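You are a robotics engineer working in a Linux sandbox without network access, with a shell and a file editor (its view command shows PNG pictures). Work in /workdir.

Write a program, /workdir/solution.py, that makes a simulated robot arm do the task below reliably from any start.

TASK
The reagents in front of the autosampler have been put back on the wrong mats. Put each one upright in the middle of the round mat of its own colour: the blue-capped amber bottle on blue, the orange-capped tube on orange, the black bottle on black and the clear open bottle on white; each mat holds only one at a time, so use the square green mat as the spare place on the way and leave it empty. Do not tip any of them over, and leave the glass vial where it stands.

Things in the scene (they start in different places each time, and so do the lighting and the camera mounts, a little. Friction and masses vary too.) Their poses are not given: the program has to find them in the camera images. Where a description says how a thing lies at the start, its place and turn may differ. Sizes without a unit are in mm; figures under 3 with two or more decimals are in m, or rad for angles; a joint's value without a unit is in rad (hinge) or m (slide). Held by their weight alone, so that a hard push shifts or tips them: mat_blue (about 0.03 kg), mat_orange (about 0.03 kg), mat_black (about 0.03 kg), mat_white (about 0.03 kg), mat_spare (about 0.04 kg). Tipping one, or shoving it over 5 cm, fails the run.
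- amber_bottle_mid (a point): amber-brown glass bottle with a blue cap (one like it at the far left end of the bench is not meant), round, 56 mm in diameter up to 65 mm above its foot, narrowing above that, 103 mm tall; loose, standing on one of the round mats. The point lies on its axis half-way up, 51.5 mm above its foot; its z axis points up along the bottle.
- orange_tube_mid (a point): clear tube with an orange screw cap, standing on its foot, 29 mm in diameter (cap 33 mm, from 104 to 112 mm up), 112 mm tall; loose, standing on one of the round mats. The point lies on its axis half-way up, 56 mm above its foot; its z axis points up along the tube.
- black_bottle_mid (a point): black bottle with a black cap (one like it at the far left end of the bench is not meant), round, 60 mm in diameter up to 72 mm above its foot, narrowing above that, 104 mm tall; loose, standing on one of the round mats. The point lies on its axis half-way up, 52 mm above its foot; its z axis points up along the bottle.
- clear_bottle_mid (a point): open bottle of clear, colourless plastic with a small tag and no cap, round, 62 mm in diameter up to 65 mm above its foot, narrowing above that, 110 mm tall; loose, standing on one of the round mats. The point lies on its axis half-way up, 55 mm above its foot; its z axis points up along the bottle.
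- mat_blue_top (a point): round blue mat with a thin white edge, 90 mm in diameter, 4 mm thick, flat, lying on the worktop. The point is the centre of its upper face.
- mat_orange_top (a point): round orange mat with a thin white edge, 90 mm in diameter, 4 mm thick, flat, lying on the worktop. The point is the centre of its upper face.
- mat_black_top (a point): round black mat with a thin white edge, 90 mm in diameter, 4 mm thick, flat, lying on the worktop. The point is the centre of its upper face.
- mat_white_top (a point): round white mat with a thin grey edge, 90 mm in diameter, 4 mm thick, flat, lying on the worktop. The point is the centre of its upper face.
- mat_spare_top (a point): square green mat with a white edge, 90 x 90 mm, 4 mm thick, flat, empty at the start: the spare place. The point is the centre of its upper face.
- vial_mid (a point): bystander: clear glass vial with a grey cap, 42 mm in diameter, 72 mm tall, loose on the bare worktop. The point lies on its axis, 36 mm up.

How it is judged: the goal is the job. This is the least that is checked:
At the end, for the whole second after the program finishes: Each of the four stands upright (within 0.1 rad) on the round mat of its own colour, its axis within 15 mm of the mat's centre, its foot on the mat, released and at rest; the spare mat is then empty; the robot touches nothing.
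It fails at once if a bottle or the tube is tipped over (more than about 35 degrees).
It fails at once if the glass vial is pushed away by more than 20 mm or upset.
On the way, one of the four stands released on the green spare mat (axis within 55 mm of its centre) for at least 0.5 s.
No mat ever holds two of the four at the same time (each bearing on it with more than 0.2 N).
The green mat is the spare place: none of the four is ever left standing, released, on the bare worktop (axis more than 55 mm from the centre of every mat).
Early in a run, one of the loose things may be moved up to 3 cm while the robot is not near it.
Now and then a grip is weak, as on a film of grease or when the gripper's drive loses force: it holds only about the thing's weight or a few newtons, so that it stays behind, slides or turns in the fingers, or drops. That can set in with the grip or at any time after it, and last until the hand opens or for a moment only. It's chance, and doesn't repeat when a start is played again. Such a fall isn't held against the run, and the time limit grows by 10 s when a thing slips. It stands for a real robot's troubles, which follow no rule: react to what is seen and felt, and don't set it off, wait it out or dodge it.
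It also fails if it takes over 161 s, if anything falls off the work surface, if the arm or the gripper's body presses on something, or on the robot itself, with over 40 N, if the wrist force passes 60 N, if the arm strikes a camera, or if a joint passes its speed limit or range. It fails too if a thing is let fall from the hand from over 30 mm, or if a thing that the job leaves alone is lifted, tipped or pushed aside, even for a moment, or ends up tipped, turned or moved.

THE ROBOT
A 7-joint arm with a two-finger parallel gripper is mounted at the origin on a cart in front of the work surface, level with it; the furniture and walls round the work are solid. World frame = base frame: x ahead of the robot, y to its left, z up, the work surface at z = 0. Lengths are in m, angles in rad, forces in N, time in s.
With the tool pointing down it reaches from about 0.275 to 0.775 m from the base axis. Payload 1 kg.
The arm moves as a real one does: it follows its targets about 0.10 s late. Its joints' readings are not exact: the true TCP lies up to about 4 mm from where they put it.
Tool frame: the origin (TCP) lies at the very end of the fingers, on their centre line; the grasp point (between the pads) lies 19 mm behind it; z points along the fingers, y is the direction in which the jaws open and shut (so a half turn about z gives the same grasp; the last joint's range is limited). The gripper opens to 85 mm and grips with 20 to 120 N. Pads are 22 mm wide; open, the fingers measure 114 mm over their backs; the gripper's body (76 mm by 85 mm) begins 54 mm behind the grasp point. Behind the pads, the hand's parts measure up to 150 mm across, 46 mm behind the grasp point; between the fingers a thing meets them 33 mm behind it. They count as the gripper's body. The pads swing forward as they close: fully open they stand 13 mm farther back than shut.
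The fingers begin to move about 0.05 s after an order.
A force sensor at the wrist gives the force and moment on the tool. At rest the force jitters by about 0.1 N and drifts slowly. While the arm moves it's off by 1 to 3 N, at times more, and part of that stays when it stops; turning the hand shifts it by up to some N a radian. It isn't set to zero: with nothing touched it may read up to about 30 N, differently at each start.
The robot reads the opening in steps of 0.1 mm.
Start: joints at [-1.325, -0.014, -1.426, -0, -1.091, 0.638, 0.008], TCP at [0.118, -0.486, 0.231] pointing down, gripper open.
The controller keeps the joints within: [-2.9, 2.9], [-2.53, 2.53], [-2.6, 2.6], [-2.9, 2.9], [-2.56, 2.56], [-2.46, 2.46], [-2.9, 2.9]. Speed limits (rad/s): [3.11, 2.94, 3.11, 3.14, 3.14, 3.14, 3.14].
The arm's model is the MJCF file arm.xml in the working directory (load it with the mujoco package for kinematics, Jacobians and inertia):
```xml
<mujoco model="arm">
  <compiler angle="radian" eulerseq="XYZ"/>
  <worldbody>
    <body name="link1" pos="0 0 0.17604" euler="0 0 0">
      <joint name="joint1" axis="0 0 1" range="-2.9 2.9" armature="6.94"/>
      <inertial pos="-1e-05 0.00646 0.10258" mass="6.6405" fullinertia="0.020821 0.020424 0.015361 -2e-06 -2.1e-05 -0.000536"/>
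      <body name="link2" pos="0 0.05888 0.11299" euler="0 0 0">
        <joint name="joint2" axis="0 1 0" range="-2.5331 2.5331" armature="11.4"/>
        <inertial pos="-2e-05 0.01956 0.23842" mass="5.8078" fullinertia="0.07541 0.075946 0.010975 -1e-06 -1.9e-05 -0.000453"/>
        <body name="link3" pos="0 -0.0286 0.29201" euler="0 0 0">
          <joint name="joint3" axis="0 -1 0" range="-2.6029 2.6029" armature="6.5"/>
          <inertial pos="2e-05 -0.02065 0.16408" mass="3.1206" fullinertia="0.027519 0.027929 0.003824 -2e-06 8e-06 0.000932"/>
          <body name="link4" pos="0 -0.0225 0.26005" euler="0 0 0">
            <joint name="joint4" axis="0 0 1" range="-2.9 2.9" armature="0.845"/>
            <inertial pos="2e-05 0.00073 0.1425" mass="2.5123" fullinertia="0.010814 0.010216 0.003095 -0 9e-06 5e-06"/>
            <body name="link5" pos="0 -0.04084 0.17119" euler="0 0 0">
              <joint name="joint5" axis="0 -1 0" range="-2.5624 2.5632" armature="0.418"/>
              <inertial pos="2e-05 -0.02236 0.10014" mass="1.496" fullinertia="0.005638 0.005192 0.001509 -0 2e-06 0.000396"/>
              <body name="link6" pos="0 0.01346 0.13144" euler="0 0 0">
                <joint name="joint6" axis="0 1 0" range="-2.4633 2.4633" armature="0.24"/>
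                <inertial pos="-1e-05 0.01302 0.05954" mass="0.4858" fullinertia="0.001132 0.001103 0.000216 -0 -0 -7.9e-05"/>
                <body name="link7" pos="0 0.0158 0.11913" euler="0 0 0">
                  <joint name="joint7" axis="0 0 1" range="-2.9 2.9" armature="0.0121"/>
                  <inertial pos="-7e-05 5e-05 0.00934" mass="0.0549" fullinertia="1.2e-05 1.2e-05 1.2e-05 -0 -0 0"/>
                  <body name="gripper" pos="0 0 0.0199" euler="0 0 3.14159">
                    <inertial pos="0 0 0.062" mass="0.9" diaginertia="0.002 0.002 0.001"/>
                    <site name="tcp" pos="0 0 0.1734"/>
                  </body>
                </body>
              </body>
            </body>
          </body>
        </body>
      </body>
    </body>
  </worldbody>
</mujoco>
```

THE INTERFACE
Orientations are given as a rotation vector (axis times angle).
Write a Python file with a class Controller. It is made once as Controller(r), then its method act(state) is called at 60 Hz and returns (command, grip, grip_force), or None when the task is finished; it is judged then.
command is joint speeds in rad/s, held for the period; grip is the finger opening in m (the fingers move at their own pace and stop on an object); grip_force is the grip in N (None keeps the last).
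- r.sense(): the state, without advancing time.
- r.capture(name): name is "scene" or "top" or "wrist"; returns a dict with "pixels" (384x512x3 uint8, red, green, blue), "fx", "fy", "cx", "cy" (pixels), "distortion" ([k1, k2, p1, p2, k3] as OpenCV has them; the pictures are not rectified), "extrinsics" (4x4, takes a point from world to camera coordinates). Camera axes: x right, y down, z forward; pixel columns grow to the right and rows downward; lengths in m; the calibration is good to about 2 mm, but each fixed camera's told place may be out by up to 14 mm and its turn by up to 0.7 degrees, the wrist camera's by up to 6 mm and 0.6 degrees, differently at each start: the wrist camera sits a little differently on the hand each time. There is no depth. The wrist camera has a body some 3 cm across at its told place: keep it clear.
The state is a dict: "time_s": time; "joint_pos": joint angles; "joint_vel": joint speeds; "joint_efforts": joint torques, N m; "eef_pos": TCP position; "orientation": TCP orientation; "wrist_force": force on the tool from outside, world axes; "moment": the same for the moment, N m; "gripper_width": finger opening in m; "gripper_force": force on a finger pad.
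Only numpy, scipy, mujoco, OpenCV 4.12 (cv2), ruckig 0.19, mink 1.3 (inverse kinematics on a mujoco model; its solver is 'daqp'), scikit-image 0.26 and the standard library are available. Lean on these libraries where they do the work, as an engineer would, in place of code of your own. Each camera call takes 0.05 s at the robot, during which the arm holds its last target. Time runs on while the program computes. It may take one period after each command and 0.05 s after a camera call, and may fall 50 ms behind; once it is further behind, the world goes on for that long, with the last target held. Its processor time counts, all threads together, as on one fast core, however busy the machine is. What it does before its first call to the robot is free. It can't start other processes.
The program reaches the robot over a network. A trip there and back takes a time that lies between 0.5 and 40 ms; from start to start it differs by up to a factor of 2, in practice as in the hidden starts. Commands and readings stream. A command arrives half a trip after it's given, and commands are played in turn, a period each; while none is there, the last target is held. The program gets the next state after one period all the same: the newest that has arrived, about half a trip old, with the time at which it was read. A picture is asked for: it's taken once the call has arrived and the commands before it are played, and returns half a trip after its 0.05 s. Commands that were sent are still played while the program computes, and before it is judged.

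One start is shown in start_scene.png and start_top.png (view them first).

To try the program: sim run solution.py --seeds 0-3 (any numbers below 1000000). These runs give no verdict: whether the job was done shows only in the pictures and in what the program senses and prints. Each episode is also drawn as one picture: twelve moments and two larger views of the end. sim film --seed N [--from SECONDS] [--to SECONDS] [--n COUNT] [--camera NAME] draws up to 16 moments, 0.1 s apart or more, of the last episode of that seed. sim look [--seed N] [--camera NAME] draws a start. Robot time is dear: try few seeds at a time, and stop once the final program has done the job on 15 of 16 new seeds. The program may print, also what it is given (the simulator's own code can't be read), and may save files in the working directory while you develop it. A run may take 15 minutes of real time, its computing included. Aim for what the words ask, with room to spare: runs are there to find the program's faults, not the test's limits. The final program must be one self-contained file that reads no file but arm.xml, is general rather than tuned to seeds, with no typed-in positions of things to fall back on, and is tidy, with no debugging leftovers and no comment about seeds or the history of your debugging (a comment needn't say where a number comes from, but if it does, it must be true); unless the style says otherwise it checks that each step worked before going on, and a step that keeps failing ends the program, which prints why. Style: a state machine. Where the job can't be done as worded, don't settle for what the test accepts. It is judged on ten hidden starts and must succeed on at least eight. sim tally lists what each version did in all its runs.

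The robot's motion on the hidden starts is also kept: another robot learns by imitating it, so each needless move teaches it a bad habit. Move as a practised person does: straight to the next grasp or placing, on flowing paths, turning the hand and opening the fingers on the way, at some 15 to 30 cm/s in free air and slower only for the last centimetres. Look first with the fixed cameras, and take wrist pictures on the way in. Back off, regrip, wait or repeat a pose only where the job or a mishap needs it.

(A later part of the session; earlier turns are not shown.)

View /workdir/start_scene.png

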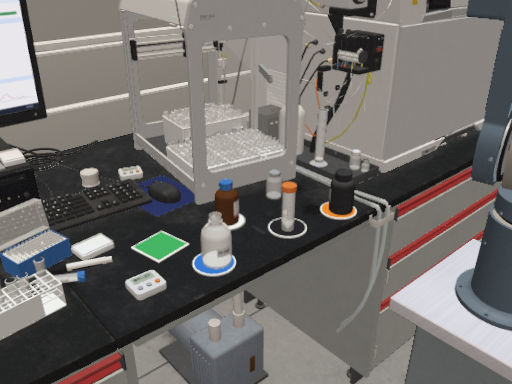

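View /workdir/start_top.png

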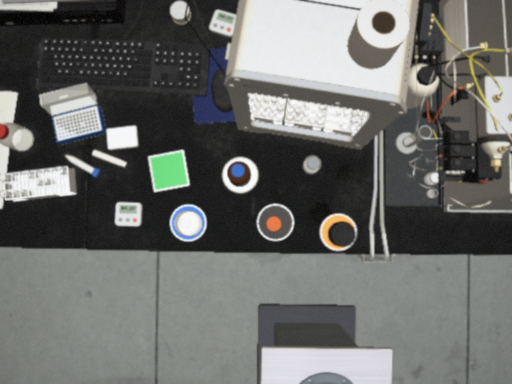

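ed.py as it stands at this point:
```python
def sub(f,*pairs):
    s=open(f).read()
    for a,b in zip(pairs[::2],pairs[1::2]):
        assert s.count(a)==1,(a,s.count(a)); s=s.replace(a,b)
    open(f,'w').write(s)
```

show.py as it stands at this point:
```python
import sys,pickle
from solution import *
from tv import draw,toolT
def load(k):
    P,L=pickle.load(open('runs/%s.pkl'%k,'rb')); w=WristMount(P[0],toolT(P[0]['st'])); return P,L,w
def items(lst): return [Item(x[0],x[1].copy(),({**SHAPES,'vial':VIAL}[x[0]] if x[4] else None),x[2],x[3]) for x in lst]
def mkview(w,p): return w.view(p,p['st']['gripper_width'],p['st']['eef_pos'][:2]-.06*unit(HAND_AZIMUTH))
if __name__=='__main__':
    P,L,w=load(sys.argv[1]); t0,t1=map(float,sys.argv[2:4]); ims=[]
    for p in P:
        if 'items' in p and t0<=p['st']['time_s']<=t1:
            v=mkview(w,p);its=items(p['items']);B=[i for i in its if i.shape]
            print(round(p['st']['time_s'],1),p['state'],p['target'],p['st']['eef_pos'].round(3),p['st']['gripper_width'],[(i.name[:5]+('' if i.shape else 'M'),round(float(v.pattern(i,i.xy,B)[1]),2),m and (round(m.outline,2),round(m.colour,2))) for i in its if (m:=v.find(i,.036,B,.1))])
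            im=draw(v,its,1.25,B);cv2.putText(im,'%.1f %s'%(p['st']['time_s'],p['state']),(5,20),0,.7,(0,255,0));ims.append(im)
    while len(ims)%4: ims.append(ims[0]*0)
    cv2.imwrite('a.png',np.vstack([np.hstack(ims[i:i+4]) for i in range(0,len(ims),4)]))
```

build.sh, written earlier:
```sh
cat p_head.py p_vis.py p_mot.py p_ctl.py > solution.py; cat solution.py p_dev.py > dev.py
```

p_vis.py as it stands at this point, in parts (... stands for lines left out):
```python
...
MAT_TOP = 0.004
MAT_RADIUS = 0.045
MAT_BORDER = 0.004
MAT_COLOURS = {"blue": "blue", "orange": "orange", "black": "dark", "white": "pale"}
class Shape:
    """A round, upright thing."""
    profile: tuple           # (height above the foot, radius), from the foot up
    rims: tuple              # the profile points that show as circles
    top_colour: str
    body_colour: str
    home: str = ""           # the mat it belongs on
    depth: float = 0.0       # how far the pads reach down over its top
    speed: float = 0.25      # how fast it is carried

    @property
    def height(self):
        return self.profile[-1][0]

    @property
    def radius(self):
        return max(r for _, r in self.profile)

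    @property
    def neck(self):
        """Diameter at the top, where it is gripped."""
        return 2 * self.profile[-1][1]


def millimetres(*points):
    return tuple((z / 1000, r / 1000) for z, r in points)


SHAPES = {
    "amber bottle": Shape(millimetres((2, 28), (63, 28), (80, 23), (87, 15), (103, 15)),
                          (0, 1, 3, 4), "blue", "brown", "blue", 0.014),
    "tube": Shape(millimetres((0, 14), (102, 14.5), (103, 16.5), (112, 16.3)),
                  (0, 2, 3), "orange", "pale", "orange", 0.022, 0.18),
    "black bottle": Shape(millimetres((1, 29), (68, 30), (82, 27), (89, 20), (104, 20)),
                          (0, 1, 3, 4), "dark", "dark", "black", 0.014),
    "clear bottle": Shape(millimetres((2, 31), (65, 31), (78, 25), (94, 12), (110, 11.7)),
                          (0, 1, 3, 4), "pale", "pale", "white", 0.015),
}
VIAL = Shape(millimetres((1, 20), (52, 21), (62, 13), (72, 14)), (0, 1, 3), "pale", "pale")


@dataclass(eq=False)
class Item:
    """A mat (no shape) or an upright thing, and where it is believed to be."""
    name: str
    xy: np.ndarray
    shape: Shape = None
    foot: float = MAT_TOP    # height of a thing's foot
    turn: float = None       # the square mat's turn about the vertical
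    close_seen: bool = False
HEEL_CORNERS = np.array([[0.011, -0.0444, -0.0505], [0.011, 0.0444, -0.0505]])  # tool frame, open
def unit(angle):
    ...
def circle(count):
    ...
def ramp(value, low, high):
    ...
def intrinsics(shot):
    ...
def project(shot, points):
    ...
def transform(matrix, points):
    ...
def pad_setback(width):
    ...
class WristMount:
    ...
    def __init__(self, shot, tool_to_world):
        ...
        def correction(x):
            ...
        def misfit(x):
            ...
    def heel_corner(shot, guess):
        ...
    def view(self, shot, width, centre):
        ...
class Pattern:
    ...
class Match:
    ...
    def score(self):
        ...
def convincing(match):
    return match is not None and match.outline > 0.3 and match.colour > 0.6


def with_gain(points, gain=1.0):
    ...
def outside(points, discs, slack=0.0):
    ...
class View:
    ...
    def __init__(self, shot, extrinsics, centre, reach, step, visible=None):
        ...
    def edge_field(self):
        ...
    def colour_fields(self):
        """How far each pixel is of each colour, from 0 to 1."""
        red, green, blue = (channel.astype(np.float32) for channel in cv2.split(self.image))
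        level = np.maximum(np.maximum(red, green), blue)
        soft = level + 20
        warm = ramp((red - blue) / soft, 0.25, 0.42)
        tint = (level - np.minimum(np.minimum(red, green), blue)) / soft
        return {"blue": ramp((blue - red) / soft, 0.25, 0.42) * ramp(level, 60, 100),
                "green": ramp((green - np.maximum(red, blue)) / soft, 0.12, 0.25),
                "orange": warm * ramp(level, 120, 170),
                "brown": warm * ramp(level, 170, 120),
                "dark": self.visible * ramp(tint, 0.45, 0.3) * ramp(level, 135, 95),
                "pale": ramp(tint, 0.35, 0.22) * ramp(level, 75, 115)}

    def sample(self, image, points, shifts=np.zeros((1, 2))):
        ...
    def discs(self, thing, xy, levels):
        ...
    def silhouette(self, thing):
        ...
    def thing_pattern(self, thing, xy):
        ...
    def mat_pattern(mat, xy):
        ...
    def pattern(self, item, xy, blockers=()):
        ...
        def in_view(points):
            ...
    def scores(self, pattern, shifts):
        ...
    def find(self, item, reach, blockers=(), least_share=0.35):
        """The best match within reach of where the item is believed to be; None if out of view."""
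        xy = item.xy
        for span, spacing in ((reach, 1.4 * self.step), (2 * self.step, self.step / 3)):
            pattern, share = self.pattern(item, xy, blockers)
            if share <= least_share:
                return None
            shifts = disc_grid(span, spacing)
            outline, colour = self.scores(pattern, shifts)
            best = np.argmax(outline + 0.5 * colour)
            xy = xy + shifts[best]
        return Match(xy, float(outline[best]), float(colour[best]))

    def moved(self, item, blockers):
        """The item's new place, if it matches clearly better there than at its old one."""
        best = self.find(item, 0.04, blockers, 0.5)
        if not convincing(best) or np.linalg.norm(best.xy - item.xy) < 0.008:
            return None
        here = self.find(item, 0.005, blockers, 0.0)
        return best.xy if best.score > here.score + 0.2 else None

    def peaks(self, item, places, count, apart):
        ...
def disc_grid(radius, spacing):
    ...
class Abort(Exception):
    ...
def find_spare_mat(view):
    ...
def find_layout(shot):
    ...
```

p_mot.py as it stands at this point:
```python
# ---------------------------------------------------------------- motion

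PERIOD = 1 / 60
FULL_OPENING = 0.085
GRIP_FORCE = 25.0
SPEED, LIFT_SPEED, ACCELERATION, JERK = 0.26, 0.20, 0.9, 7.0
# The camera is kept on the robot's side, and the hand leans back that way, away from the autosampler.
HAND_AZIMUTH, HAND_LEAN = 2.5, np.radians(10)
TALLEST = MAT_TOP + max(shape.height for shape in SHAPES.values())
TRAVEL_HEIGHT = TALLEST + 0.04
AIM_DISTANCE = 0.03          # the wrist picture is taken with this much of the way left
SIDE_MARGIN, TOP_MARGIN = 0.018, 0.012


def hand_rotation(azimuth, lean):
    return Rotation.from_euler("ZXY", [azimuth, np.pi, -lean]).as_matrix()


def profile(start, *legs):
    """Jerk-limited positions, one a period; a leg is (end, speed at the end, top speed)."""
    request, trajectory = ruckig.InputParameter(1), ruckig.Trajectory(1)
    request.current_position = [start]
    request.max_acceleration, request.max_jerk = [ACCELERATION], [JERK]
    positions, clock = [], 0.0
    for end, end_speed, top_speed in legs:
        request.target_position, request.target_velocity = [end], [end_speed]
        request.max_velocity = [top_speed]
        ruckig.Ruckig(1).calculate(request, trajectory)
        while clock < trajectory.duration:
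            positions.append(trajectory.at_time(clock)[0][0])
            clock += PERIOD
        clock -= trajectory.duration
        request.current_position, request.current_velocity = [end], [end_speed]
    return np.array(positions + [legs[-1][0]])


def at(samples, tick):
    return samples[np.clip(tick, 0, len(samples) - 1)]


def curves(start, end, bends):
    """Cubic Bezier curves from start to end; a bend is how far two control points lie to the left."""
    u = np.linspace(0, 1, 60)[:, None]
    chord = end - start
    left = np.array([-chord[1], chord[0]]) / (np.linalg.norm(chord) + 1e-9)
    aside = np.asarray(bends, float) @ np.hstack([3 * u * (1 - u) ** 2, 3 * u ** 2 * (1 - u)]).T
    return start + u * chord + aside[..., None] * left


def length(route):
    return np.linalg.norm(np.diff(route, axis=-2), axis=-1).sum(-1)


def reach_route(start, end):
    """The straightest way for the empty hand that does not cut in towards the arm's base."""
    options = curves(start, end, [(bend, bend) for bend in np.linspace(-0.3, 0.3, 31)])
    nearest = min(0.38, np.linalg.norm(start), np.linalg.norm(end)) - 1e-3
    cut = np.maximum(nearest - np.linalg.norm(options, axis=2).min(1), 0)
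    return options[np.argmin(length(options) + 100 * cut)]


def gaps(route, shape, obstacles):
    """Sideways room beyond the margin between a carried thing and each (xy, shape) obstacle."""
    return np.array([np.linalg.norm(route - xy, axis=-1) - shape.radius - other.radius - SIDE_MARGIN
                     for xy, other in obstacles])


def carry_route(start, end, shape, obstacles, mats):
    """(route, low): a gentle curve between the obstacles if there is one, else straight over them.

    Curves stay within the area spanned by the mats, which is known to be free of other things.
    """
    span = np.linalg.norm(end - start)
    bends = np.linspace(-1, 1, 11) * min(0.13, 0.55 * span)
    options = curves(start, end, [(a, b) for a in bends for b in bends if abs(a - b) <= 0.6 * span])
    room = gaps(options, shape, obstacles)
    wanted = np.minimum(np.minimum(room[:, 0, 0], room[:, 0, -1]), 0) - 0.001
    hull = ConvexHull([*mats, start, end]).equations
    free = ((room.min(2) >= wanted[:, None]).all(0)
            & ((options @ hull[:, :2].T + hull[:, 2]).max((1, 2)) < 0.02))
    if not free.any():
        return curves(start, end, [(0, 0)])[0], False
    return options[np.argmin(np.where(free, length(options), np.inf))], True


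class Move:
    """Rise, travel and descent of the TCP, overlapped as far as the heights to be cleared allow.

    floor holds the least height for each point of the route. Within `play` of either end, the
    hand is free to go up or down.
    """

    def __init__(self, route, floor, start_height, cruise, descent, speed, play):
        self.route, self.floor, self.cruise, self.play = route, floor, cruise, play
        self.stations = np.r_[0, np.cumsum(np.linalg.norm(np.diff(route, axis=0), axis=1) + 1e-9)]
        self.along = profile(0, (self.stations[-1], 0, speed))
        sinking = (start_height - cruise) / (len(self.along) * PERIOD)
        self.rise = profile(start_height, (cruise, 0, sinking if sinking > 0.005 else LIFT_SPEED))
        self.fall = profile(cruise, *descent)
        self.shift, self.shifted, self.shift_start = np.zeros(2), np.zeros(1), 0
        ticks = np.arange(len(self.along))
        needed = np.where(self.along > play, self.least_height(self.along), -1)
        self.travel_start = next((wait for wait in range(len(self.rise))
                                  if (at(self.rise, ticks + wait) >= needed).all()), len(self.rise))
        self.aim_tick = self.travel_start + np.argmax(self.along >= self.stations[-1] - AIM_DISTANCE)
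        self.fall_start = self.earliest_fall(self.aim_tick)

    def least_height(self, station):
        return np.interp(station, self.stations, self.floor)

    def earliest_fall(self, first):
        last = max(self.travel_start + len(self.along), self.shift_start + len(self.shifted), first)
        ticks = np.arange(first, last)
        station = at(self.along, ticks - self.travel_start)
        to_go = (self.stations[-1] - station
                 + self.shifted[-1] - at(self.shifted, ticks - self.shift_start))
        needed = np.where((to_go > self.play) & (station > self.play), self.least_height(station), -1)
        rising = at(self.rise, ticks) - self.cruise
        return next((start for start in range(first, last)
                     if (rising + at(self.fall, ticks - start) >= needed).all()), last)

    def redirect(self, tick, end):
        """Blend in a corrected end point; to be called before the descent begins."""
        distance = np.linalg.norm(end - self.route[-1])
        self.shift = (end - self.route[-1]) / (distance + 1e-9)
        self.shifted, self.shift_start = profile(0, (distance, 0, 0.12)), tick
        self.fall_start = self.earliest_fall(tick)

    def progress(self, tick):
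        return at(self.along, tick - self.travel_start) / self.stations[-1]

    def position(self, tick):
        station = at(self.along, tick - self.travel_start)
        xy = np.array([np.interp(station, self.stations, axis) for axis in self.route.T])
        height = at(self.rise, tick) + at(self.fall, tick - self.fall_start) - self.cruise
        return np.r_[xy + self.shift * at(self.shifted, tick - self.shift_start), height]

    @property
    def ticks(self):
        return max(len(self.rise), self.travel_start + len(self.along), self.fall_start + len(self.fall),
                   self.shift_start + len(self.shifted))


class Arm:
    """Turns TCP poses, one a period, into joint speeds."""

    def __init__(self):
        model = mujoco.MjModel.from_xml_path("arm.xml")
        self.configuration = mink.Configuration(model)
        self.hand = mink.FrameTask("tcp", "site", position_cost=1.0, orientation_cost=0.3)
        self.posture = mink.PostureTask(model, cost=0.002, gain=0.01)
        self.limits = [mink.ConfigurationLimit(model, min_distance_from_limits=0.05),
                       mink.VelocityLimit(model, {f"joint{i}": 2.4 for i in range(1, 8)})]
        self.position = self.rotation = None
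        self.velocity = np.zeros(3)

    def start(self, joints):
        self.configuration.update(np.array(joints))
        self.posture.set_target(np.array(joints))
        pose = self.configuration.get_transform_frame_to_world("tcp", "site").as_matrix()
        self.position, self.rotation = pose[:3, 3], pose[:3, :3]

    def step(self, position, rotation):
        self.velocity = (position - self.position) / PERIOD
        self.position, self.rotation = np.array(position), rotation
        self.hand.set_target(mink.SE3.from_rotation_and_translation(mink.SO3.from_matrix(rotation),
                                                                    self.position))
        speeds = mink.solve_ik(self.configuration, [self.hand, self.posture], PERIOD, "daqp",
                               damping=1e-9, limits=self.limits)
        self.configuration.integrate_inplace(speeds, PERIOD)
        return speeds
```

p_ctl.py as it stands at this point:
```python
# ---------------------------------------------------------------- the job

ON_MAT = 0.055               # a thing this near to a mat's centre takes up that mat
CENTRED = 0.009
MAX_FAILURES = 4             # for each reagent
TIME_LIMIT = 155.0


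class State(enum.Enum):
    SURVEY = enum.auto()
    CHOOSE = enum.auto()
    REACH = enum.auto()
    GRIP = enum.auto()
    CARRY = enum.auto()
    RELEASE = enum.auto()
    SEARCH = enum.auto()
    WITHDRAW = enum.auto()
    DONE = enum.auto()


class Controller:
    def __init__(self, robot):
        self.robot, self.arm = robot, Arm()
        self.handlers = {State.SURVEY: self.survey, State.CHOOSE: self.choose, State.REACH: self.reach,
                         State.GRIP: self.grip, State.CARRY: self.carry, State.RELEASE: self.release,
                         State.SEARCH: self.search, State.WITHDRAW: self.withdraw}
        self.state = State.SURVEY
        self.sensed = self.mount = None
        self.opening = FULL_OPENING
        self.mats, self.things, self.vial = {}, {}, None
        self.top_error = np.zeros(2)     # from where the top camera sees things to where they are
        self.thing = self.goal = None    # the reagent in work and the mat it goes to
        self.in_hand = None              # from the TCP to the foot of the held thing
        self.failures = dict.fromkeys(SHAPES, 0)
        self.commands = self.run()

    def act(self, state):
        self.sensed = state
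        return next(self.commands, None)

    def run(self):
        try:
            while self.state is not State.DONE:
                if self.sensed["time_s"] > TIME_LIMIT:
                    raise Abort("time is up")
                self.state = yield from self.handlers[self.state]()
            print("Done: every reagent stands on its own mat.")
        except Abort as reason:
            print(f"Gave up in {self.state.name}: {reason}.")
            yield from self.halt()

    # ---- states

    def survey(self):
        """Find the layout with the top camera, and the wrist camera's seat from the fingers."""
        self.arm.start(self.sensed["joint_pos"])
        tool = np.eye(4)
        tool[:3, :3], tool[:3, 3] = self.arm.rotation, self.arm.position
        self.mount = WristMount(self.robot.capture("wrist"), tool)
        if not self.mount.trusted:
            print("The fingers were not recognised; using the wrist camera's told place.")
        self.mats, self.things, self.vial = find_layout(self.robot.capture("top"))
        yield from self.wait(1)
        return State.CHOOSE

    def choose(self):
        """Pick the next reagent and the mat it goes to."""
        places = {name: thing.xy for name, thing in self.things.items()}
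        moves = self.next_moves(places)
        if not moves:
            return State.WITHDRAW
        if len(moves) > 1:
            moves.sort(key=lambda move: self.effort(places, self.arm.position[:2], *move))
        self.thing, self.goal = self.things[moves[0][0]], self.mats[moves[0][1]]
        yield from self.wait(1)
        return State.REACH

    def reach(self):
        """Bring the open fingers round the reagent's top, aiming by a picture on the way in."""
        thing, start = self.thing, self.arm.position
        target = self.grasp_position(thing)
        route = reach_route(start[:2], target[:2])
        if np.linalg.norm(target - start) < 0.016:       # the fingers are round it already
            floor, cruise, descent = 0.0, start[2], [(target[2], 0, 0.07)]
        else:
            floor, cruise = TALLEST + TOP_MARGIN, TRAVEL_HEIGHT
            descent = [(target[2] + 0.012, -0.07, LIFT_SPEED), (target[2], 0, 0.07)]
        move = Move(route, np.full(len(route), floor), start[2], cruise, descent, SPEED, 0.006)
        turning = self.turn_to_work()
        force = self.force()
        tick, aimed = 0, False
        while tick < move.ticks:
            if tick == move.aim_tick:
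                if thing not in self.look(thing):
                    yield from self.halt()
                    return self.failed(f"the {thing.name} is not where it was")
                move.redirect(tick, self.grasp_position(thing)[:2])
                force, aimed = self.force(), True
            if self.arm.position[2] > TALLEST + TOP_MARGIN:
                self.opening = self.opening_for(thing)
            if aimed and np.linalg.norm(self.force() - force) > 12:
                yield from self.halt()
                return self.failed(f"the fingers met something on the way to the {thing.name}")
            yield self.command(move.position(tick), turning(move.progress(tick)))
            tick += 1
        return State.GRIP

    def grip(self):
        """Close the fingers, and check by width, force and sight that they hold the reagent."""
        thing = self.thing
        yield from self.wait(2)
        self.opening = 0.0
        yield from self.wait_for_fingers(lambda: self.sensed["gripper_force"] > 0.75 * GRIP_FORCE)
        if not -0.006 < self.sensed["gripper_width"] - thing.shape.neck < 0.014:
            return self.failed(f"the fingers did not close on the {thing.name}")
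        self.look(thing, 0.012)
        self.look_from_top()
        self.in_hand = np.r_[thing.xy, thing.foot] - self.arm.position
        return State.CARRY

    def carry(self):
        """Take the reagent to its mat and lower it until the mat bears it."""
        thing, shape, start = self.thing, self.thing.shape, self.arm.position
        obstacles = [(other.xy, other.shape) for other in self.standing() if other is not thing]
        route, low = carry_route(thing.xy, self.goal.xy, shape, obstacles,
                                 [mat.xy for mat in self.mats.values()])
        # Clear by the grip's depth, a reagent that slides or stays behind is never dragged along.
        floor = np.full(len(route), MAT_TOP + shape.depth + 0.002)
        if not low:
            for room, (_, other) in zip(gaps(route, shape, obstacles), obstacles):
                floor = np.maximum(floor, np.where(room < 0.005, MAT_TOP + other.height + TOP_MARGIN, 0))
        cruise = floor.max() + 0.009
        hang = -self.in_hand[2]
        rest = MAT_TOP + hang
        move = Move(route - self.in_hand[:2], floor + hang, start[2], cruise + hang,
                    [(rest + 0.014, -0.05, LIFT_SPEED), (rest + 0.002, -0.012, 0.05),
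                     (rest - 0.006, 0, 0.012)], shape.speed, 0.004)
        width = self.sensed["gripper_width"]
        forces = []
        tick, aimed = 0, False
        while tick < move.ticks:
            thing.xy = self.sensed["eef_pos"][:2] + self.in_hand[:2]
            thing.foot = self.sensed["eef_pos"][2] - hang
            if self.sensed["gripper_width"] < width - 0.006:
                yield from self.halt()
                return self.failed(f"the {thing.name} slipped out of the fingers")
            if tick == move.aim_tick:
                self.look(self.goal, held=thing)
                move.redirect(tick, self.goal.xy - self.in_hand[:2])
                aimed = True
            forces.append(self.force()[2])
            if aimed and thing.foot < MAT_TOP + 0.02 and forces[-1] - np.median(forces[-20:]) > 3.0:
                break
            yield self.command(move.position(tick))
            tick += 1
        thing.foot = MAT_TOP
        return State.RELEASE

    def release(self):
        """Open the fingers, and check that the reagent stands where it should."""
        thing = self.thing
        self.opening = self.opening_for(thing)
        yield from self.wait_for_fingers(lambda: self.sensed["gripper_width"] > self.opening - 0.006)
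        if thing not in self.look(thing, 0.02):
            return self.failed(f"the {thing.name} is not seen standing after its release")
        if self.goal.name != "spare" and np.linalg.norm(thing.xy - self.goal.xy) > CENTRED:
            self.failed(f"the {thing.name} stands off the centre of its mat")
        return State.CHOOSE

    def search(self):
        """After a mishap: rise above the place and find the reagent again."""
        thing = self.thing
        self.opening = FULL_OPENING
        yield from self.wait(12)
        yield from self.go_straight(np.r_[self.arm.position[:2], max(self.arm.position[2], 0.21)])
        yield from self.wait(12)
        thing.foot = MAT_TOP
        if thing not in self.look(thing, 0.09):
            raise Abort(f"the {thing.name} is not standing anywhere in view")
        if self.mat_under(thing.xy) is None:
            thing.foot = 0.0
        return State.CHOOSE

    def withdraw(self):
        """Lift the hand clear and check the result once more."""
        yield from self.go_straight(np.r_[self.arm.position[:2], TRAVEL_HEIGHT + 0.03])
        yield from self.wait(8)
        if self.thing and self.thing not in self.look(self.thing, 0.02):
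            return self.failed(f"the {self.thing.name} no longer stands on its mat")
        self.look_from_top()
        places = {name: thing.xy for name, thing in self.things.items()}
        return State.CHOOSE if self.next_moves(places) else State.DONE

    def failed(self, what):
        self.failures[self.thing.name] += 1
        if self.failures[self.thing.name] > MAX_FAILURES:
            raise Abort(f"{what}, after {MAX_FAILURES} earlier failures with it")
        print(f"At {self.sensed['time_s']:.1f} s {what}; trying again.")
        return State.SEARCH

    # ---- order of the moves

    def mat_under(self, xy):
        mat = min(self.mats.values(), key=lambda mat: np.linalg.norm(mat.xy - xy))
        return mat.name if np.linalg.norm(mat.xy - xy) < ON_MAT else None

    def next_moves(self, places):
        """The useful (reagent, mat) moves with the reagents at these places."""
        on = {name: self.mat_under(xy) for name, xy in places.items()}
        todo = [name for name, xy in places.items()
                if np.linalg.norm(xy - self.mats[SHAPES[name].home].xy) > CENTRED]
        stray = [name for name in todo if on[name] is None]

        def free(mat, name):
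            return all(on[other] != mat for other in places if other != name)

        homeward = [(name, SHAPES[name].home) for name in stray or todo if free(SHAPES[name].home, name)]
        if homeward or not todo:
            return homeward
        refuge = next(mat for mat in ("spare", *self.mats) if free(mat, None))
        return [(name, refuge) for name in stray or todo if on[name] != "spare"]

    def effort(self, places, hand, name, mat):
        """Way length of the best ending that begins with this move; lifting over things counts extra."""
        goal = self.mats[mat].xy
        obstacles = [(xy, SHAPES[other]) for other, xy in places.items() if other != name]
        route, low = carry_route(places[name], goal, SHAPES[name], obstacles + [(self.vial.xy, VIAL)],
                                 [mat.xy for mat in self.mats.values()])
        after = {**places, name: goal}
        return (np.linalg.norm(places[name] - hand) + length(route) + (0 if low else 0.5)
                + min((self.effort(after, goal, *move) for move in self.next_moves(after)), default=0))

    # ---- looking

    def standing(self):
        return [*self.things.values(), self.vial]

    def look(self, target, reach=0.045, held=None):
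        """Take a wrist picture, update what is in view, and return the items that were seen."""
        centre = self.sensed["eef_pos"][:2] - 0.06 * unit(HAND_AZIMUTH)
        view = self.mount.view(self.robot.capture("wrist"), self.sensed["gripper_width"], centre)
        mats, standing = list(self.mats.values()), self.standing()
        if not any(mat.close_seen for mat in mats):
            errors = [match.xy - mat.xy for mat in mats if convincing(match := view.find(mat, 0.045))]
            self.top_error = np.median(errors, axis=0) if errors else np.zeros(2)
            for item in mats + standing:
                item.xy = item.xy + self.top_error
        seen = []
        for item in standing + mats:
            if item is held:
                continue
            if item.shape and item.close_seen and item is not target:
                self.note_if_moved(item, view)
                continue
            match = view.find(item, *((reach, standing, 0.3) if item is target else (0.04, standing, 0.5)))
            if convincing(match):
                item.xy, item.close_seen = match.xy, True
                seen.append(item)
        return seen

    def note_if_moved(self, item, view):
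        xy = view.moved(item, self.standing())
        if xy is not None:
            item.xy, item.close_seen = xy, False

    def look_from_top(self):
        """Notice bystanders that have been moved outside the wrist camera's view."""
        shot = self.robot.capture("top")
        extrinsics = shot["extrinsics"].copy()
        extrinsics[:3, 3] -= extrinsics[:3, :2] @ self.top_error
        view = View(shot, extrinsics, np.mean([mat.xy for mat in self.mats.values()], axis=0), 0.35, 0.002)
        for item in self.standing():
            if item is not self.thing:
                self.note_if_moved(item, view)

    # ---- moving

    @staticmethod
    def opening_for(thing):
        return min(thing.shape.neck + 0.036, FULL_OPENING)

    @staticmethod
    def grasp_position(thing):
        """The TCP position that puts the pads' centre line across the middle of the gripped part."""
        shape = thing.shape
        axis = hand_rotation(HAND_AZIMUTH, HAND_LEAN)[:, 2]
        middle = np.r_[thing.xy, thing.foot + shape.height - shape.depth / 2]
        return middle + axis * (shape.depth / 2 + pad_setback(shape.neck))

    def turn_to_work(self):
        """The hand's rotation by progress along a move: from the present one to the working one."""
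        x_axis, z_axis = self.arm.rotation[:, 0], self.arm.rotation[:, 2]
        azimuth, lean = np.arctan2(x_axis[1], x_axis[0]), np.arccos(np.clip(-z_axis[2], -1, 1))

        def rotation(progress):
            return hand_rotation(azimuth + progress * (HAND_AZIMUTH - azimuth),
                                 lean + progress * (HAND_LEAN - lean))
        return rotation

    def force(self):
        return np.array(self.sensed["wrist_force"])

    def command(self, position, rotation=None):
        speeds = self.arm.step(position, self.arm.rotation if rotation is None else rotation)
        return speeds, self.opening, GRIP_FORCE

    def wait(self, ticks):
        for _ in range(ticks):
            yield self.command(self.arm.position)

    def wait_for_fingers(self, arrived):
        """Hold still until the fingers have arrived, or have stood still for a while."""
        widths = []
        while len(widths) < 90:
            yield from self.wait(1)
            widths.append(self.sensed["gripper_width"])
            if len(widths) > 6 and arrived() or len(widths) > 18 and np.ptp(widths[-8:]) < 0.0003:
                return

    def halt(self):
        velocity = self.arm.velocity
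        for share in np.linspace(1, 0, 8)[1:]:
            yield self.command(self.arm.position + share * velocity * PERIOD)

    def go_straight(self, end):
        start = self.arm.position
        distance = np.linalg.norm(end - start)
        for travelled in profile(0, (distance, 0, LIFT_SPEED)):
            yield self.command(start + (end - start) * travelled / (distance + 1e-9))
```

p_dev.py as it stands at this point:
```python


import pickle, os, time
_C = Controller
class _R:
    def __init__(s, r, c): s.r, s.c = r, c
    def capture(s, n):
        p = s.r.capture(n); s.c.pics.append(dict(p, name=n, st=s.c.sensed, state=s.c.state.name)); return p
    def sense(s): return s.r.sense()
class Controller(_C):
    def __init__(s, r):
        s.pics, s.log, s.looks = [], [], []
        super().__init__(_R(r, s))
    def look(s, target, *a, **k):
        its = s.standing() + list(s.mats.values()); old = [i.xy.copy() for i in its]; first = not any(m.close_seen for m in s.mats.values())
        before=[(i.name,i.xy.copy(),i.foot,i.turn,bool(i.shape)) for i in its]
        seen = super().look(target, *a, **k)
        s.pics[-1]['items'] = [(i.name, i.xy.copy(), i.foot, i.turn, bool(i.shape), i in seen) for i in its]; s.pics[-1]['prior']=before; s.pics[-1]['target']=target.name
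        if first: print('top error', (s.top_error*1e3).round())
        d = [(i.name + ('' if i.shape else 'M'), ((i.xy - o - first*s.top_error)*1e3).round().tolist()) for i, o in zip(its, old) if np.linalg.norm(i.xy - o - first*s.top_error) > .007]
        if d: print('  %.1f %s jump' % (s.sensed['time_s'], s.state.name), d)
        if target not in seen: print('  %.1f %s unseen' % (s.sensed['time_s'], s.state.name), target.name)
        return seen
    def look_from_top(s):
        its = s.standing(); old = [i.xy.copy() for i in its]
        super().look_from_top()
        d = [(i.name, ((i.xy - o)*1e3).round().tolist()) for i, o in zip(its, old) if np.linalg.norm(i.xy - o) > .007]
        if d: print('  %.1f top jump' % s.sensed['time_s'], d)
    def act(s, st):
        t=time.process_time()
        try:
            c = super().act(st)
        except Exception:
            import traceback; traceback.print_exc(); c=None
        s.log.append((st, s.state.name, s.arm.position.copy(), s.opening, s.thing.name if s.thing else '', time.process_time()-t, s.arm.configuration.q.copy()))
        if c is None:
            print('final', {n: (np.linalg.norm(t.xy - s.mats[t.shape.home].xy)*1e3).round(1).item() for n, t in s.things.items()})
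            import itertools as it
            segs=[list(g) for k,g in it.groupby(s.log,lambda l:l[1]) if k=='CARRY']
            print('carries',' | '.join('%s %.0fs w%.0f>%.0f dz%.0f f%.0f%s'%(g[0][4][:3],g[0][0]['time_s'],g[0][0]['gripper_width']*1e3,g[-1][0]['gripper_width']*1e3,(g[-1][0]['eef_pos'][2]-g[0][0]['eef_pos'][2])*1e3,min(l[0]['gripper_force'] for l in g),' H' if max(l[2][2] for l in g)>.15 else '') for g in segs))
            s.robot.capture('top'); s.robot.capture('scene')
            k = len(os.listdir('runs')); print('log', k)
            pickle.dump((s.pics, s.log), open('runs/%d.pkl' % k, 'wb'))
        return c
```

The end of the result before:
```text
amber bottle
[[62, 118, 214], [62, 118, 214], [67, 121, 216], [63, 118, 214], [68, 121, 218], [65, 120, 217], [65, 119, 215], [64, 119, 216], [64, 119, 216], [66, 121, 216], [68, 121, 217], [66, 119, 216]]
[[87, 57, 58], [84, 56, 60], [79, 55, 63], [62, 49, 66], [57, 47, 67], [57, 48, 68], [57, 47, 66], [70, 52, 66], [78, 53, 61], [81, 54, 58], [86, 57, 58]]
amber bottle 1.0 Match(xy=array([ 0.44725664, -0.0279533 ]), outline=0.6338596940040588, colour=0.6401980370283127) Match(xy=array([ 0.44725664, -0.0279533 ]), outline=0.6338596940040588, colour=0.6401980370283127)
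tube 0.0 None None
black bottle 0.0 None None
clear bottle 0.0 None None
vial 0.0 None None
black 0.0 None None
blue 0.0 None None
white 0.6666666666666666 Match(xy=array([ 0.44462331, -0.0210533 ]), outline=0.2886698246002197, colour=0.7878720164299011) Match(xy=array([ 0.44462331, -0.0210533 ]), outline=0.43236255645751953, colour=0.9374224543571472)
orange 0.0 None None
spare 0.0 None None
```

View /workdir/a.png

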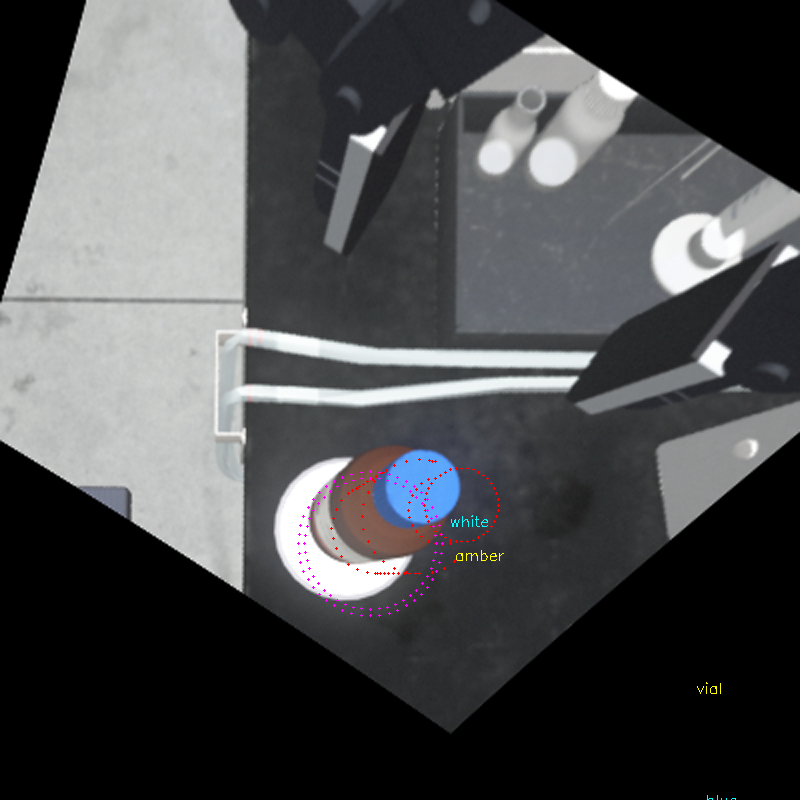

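```bash
cd /workdir; python - <<'E'
from ed import sub
sub('p_vis.py',
'''    depth: float = 0.0       # how far the pads reach down over its top
''','''    depth: float = 0.0       # how far the pads reach down over its top
    width: float = 0.0       # the finger opening when it is held there
''','''    speed: float = 0.25 ''','''    speed: float = 0.25 ''','''
    @property
    def neck(self):
        """Diameter at the top, where it is gripped."""
        return 2 * self.profile[-1][1]
''','',
'"blue", 0.014)','"blue", 0.014, 0.032)','0.022, 0.18','0.022, 0.031, 0.18','"black", 0.014)','"black", 0.014, 0.040)','"white", 0.015)','"white", 0.015, 0.032)',
'    close_seen: bool = False','    seen_at: float = None    # when the wrist camera last placed it',
'match.outline > 0.3 and match.colour > 0.6','match.outline > 0.28 and match.colour > 0.45 and match.score > 0.65',
'''        warm = ramp((red - blue) / soft, 0.25, 0.42)
''','','"orange": warm * ramp','"orange": ramp((red - blue) / soft, 0.25, 0.42) * ramp','"brown": warm * ramp','"brown": ramp((red - green) / soft, 0.1, 0.24) * ramp',
'def moved(self, item, blockers):','def moved(self, item, blockers, least):','< 0.008:\n            return None','< least:\n            return None',
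'return best.xy if best.score > here.score + 0.2','return best.xy if here and best.score > here.score + 0.2')
sub('p_mot.py','(at(self.rise, ticks + wait) >= needed).all()), len(self.rise))','(at(self.rise, ticks + wait - LIFT_LAG) >= needed).all()),\n                                 len(self.rise))',
'AIM_DISTANCE = 0.03 ','LIFT_LAG = 7                 # periods by which the arm starts upwards later than sideways\nAIM_DISTANCE = 0.03 ')
s=open('p_ctl.py').read()
a=s.index('    def choose(self)');b=s.index('    # ---- moving')
s=s[:a]+'''    def choose(self):
        """Pick the next reagent and the mat it goes to."""
        places = self.places()
        moves = self.next_moves(places)
        if not moves:
            return State.WITHDRAW
        if len(moves) > 1:
            moves.sort(key=lambda move: self.effort(places, self.arm.position[:2], *move))
        self.thing, self.goal = self.things[moves[0][0]], self.mats[moves[0][1]]
        yield from self.wait(1)
        return State.REACH

    def reach(self):
        """Bring the open fingers round the reagent's top, aiming by a picture on the way in."""
        thing, start = self.thing, self.arm.position
        self.tries[thing.name] += 1
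        if self.tries[thing.name] > MAX_TRIES:
            raise Abort(f"the {thing.name} is still not in place after {MAX_TRIES} tries")
        target = self.grasp_position(thing)
        route = reach_route(start[:2], target[:2])
        if length(route) < 0.008:        # the fingers are round it, or straight above it, already
            floor, cruise = 0.0, start[2]
        else:
            floor, cruise = TALLEST + TOP_MARGIN, TRAVEL_HEIGHT
        descent = [(target[2], 0, 0.07)]
        if cruise > target[2] + 0.03:
            descent.insert(0, (target[2] + 0.012, -0.07, LIFT_SPEED))
        move = Move(route, np.full(len(route), floor), start[2], cruise, descent, SPEED, 0.006)
        turning = self.turn_to_work()
        tick, free_force = 0, None
        while tick < move.ticks:
            if tick == move.aim_tick:
                if not self.look(thing, 0.055):
                    yield from self.halt()
                    return self.mishap(f"the {thing.name} is not where it was")
                if self.arrived():
                    yield from self.halt()
                    return State.CHOOSE
                move.redirect(tick, self.grasp_position(thing)[:2])
                free_force = self.force()
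            if self.arm.position[2] > floor:
                self.opening = thing.shape.width + FINGER_ROOM
            if free_force is not None and np.linalg.norm(self.force() - free_force) > 12:
                yield from self.halt()
                yield from self.rise_to(TRAVEL_HEIGHT)
                return self.mishap(f"the fingers met something on the way to the {thing.name}")
            yield self.command(move.position(tick), turning(move.progress(tick)))
            tick += 1
        return State.GRIP

    def grip(self):
        """Close the fingers, and check that they hold the reagent and where."""
        thing = self.thing
        self.opening = 0.0
        yield from self.wait(6)
        self.look_from_top()
        yield from self.wait_for_fingers(lambda: self.sensed["gripper_force"] > 0.75 * GRIP_FORCE)
        if abs(self.sensed["gripper_width"] - thing.shape.width) > 0.007:
            return self.mishap(f"the fingers did not close on the {thing.name} as they should")
        self.look(thing, 0.012)
        self.in_hand = np.r_[thing.xy, thing.foot] - self.arm.position
        return State.CARRY

    def carry(self):
        """Take the reagent to its mat and lower it until the mat bears it."""
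        thing, start = self.thing, self.arm.position
        move = self.plan_carry()
        width = self.sensed["gripper_width"]
        tick, forces = 0, []
        while tick < move.ticks:
            foot = self.sensed["eef_pos"] + self.in_hand
            thing.xy, thing.foot = foot[:2], foot[2]
            closed_by = width - self.sensed["gripper_width"]
            if closed_by > 0.012 or closed_by > 0.003 and self.sensed["gripper_force"] < 1:
                self.opening = width
                yield from self.halt()
                if np.linalg.norm(self.arm.position[:2] - start[:2]) > 0.02:
                    yield from self.rise_to(TRAVEL_HEIGHT)
                return self.mishap(f"the {thing.name} slipped out of the fingers")
            if tick == move.aim_tick and not self.seen_lately(self.goal):
                self.look(self.goal, 0.045, held=thing)
                move.redirect(tick, self.goal.xy - self.in_hand[:2])
            forces.append(self.force()[2])
            landing = tick > move.fall_start and thing.foot < MAT_TOP + thing.shape.depth + 0.004
            if landing and forces[-1] - np.median(forces[-20:]) > TOUCH_FORCE:
                break
            yield self.command(move.position(tick))
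            tick += 1
        thing.foot = MAT_TOP
        return State.RELEASE

    def release(self):
        """Open the fingers, and check that the reagent stands where it should."""
        thing = self.thing
        yield from self.open_fingers()
        if not self.look(thing, 0.025):
            return self.mishap(f"the {thing.name} is not seen standing after its release")
        if not self.arrived():
            print(f"The {thing.name} stands off the centre of the {self.goal.name} mat; setting it right.")
            return State.REACH
        return State.CHOOSE

    def search(self):
        """After a mishap: find the reagent again, from higher up if need be, and go on with it."""
        thing = self.thing
        yield from self.open_fingers()
        thing.foot = MAT_TOP
        for height, reach in ((0.0, 0.06), (TRAVEL_HEIGHT + 0.06, 0.12)):
            yield from self.rise_to(height)
            yield from self.wait(SETTLING)
            if self.look(thing, reach):
                if self.mat_under(thing.xy) is None:
                    thing.foot = 0.0
                return State.CHOOSE if self.arrived() else State.REACH
        raise Abort(f"the {thing.name} is not standing anywhere in view; it may have fallen over")

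    def withdraw(self):
        """Lift the hand clear and check the result once more."""
        yield from self.rise_to(TRAVEL_HEIGHT + 0.02)
        yield from self.wait(6)
        if self.thing and not self.look(self.thing, 0.025):
            return self.mishap(f"the {self.thing.name} is no longer seen on its mat")
        self.look_from_top()
        return State.CHOOSE if self.next_moves(self.places()) else State.DONE

    def mishap(self, what):
        self.mishaps += 1
        if self.mishaps > MAX_MISHAPS:
            raise Abort(f"{what}, after {MAX_MISHAPS} earlier mishaps")
        print(f"At {self.sensed['time_s']:.1f} s {what}; looking for it.")
        return State.SEARCH

    # ---- planning

    def places(self):
        return {name: thing.xy for name, thing in self.things.items()}

    def mat_under(self, xy):
        mat = min(self.mats.values(), key=lambda mat: np.linalg.norm(mat.xy - xy))
        return mat.name if np.linalg.norm(mat.xy - xy) < ON_MAT else None

    def arrived(self):
        """Whether the reagent in work stands well on the mat it goes to."""
        allowed = PARKED if self.goal.name == "spare" else CENTRED
        return np.linalg.norm(self.thing.xy - self.goal.xy) <= allowed

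    def next_moves(self, places):
        """The useful (reagent, mat) moves with the reagents at these places."""
        on = {name: self.mat_under(xy) for name, xy in places.items()}
        todo = [name for name, xy in places.items()
                if np.linalg.norm(xy - self.mats[SHAPES[name].home].xy) > CENTRED + 0.002]
        homeward = [(name, SHAPES[name].home) for name in todo
                    if all(on[other] != SHAPES[name].home for other in places if other != name)]
        if homeward or "spare" in on.values():
            return homeward
        return [(name, "spare") for name in todo]

    def effort(self, places, hand, name, mat):
        """Way length of the best ending that begins with this move; lifting over things counts extra."""
        goal = self.mats[mat].xy
        obstacles = [(xy, SHAPES[other]) for other, xy in places.items() if other != name]
        route, low = carry_route(places[name], goal, SHAPES[name], obstacles + [(self.vial.xy, VIAL)],
                                 [mat.xy for mat in self.mats.values()])
        after = {**places, name: goal}
        return (np.linalg.norm(places[name] - hand) + length(route) + (0 if low else 0.5)
                + min((self.effort(after, goal, *move) for move in self.next_moves(after)), default=0))

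    def plan_carry(self):
        shape, hang = self.thing.shape, -self.in_hand[2]
        obstacles = [(other.xy, other.shape) for other in self.standing() if other is not self.thing]
        route, low = carry_route(self.thing.xy, self.goal.xy, shape, obstacles,
                                 [mat.xy for mat in self.mats.values()])
        # Going sideways only when lifted by the grip's depth never drags a reagent that stays behind.
        floor = np.full(len(route), MAT_TOP + shape.depth + 0.002)
        if not low:
            for room, (_, other) in zip(gaps(route, shape, obstacles), obstacles):
                floor = np.maximum(floor, np.where(room < 0.005, MAT_TOP + other.height + TOP_MARGIN, 0))
        rest = MAT_TOP + hang
        descent = [(rest + 0.014, -0.05, LIFT_SPEED), (rest + 0.002, -0.012, 0.05), (rest - 0.006, 0, 0.012)]
        return Move(route - self.in_hand[:2], floor + hang, self.arm.position[2],
                    floor.max() + hang + 0.009, descent, shape.speed, 0.003)

    # ---- looking

    def standing(self):
        return [*self.things.values(), self.vial]

    def seen_lately(self, item):
        return item.seen_at is not None and self.sensed["time_s"] - item.seen_at < 3.0

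    def look(self, target, reach, held=None):
        """Take a wrist picture and update what is in view; True if the target was found within reach."""
        centre = self.sensed["eef_pos"][:2] - 0.06 * unit(HAND_AZIMUTH)
        view = self.mount.view(self.robot.capture("wrist"), self.sensed["gripper_width"], centre)
        standing, found = self.standing(), False
        for item in standing + list(self.mats.values()):
            if item is held:
                continue
            if item is target:
                match = view.find(item, reach, standing, 0.3)
                found = convincing(match)
            elif item.shape and item.seen_at is not None:
                self.note_if_moved(item, view, 0.008)
                continue
            else:
                match = view.find(item, 0.04, standing, 0.5)
            if convincing(match):
                if not item.shape and item.seen_at is None:
                    self.learn_top_error(match.xy - item.xy)
                item.xy, item.seen_at = match.xy, self.sensed["time_s"]
        return found

    def learn_top_error(self, miss):
        """A mat's first close sighting corrects everything that only the top camera has placed."""
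        self.top_errors.append(self.top_error + miss)
        change = np.median(self.top_errors, axis=0) - self.top_error
        self.top_error = self.top_error + change
        for item in self.standing() + list(self.mats.values()):
            if item.seen_at is None:
                item.xy = item.xy + change

    def look_from_top(self):
        """Notice things that have been moved outside the wrist camera's view."""
        if not self.top_errors:
            return
        shot = self.robot.capture("top")
        extrinsics = shot["extrinsics"].copy()
        extrinsics[:3, 3] -= extrinsics[:3, :2] @ self.top_error
        view = View(shot, extrinsics, np.mean([mat.xy for mat in self.mats.values()], axis=0), 0.35, 0.002)
        for item in self.standing():
            if item is not self.thing:
                self.note_if_moved(item, view, 0.013)

    def note_if_moved(self, thing, view, least):
        xy = view.moved(thing, self.standing(), least)
        if xy is not None:
            thing.xy, thing.seen_at = xy, None

'''+s[b:]
a=s.index('    def go_straight')
s=s[:a]+'''    def open_fingers(self):
        self.opening = self.thing.shape.width + FINGER_ROOM
        yield from self.wait_for_fingers(lambda: self.sensed["gripper_width"] > self.opening - 0.004)

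    def rise_to(self, height):
        start = self.arm.position
        for z in profile(start[2], (max(height, start[2]), 0, LIFT_SPEED)):
            yield self.command(np.r_[start[:2], z])
'''
open('p_ctl.py','w').write(s)
sub('p_ctl.py','''    @staticmethod
    def opening_for(thing):
        return min(thing.shape.neck + 0.036, FULL_OPENING)

''','','pad_setback(shape.neck)','pad_setback(shape.width)',
'''CENTRED = 0.009
MAX_FAILURES = 4             # for each reagent
''','''CENTRED, PARKED = 0.009, 0.02    # how near to the centre of its own mat, and of the spare one
FINGER_ROOM = 0.028          # how much wider than the grip the fingers open
TOUCH_FORCE = 3.0
SETTLING = 12                # periods for a dropped reagent to come to rest
MAX_TRIES = 8                # grasps of any one reagent
MAX_MISHAPS = 10
''','''        self.failures = dict.fromkeys(SHAPES, 0)
''','''        self.tries, self.mishaps = dict.fromkeys(SHAPES, 0), 0
''','''to where they are
''','''to where they are
        self.top_errors = []             # the same, mat by mat
''','if len(widths) > 6 and arrived() or','if len(widths) > 1 and there() or','def wait_for_fingers(self, arrived)','def wait_for_fingers(self, there)')
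sub('p_dev.py',"first = not any(m.close_seen for m in s.mats.values())","e0=s.top_error.copy(); un=[i.seen_at is None for i in its]",
"i.turn, bool(i.shape), i in seen)","i.turn, bool(i.shape))","        if first: print('top error', (s.top_error*1e3).round())\n","",
"((i.xy - o - first*s.top_error)*1e3).round().tolist()) for i, o in zip(its, old) if np.linalg.norm(i.xy - o - first*s.top_error) > .007]","((i.xy - o - u*(s.top_error-e0))*1e3).round().tolist()) for i, o, u in zip(its, old, un) if np.linalg.norm(i.xy - o - u*(s.top_error-e0)) > .007]",
"if target not in seen:","if not seen:","print('final', {","print('top_err',(s.top_error*1e3).round(),'final', {","pickle.dump((s.pics, s.log)","pickle.dump((s.pics[:70], s.log)")
E
sh build.sh; rm runs/16.pkl; touch runs/16.pkl; cat > stats.py <<'E'
from show import *
import collections
S=collections.defaultdict(list)
for k in sys.argv[1:]:
    P,L,w=load(k)
    for p in P:
        if 'items' not in p or p['state']=='CARRY': continue
        v=mkview(w,p);its=items(p['items']);i=[i for i in its if i.name==p['target']][0];m=v.find(i,.01,its[:5],0)
        if m: S[i.name,p['state']].append((round(m.score,2),round(m.outline,2),round(m.colour,2),round(float(v.pattern(i,i.xy,its[:5])[1]),2),k,round(p['st']['time_s'],1)))
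for k,v in sorted(S.items()): print(k,len(v),sorted(v)[:2],'min share',min(x[3] for x in v),'min colour',min(x[2] for x in v))
E
python stats.py {3..15}
```

```text
('amber bottle', 'GRIP') 23 [(0.77, 0.45, 0.63, 0.73, '12', 27.1), (0.9, 0.4, 1.0, 0.69, '9', 31.3)] min share 0.69 min colour 0.63
('amber bottle', 'REACH') 23 [(0.96, 0.62, 0.68, 1.0, '12', 25.9), (1.03, 0.53, 1.0, 0.95, '7', 22.3)] min share 0.92 min colour 0.68
('amber bottle', 'RELEASE') 22 [(0.87, 0.52, 0.7, 1.0, '12', 6.8), (1.0, 0.5, 1.0, 1.0, '8', 16.7)] min share 1.0 min colour 0.7
('amber bottle', 'SEARCH') 2 [(1.04, 0.54, 1.0, 1.0, '13', 5.7), (1.07, 0.61, 0.92, 1.0, '12', 31.2)] min share 1.0 min colour 0.92
('amber bottle', 'WITHDRAW') 6 [(1.03, 0.61, 0.84, 1.0, '12', 30.2), (1.09, 0.59, 1.0, 1.0, '7', 26.7)] min share 1.0 min colour 0.84
('black bottle', 'GRIP') 22 [(0.84, 0.41, 0.86, 0.78, '15', 22.6), (0.86, 0.36, 1.0, 0.77, '5', 26.3)] min share 0.75 min colour 0.84
('black bottle', 'REACH') 22 [(0.97, 0.47, 1.0, 1.0, '10', 15.3), (0.97, 0.47, 1.0, 1.0, '15', 32.2)] min share 0.9 min colour 0.89
('black bottle', 'RELEASE') 20 [(0.9, 0.4, 1.0, 1.0, '11', 12.1), (0.91, 0.41, 1.0, 1.0, '3', 11.7)] min share 1.0 min colour 0.92
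('black bottle', 'SEARCH') 2 [(0.97, 0.47, 1.0, 1.0, '10', 15.2), (1.04, 0.54, 1.0, 1.0, '13', 23.2)] min share 1.0 min colour 1.0
('black bottle', 'WITHDRAW') 4 [(0.94, 0.44, 1.0, 1.0, '15', 36.6), (1.01, 0.51, 1.0, 1.0, '13', 37.5)] min share 1.0 min colour 1.0
('clear bottle', 'GRIP') 18 [(0.86, 0.42, 0.89, 0.86, '9', 26.8), (0.88, 0.43, 0.9, 0.87, '12', 19.8)] min share 0.8 min colour 0.88
('clear bottle', 'REACH') 18 [(0.89, 0.39, 1.0, 1.0, '15', 17.0), (0.91, 0.41, 1.0, 1.0, '11', 17.4)] min share 0.63 min colour 0.89
('clear bottle', 'RELEASE') 16 [(0.85, 0.4, 0.89, 1.0, '10', 27.8), (0.88, 0.38, 1.0, 1.0, '5', 19.8)] min share 0.98 min colour 0.83
('clear bottle', 'SEARCH') 2 [(0.89, 0.39, 1.0, 1.0, '15', 17.0), (0.95, 0.45, 1.0, 1.0, '12', 21.6)] min share 1.0 min colour 1.0
('clear bottle', 'WITHDRAW') 1 [(0.94, 0.44, 1.0, 1.0, '5', 31.7)] min share 1.0 min colour 1.0
('tube', 'GRIP') 19 [(0.97, 0.49, 0.96, 0.61, '6', 18.1), (0.97, 0.51, 0.93, 0.63, '6', 14.7)] min share 0.61 min colour 0.87
('tube', 'REACH') 19 [(1.05, 0.57, 0.96, 1.0, '8', 2.5), (1.06, 0.59, 0.93, 1.0, '6', 16.8)] min share 1.0 min colour 0.89
('tube', 'RELEASE') 19 [(0.99, 0.52, 0.93, 1.0, '15', 12.9), (0.99, 0.53, 0.91, 1.0, '8', 26.0)] min share 0.96 min colour 0.89
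('tube', 'WITHDRAW') 2 [(1.12, 0.68, 0.89, 1.0, '8', 27.0), (1.15, 0.66, 0.98, 1.0, '10', 33.9)] min share 1.0 min colour 0.89
```

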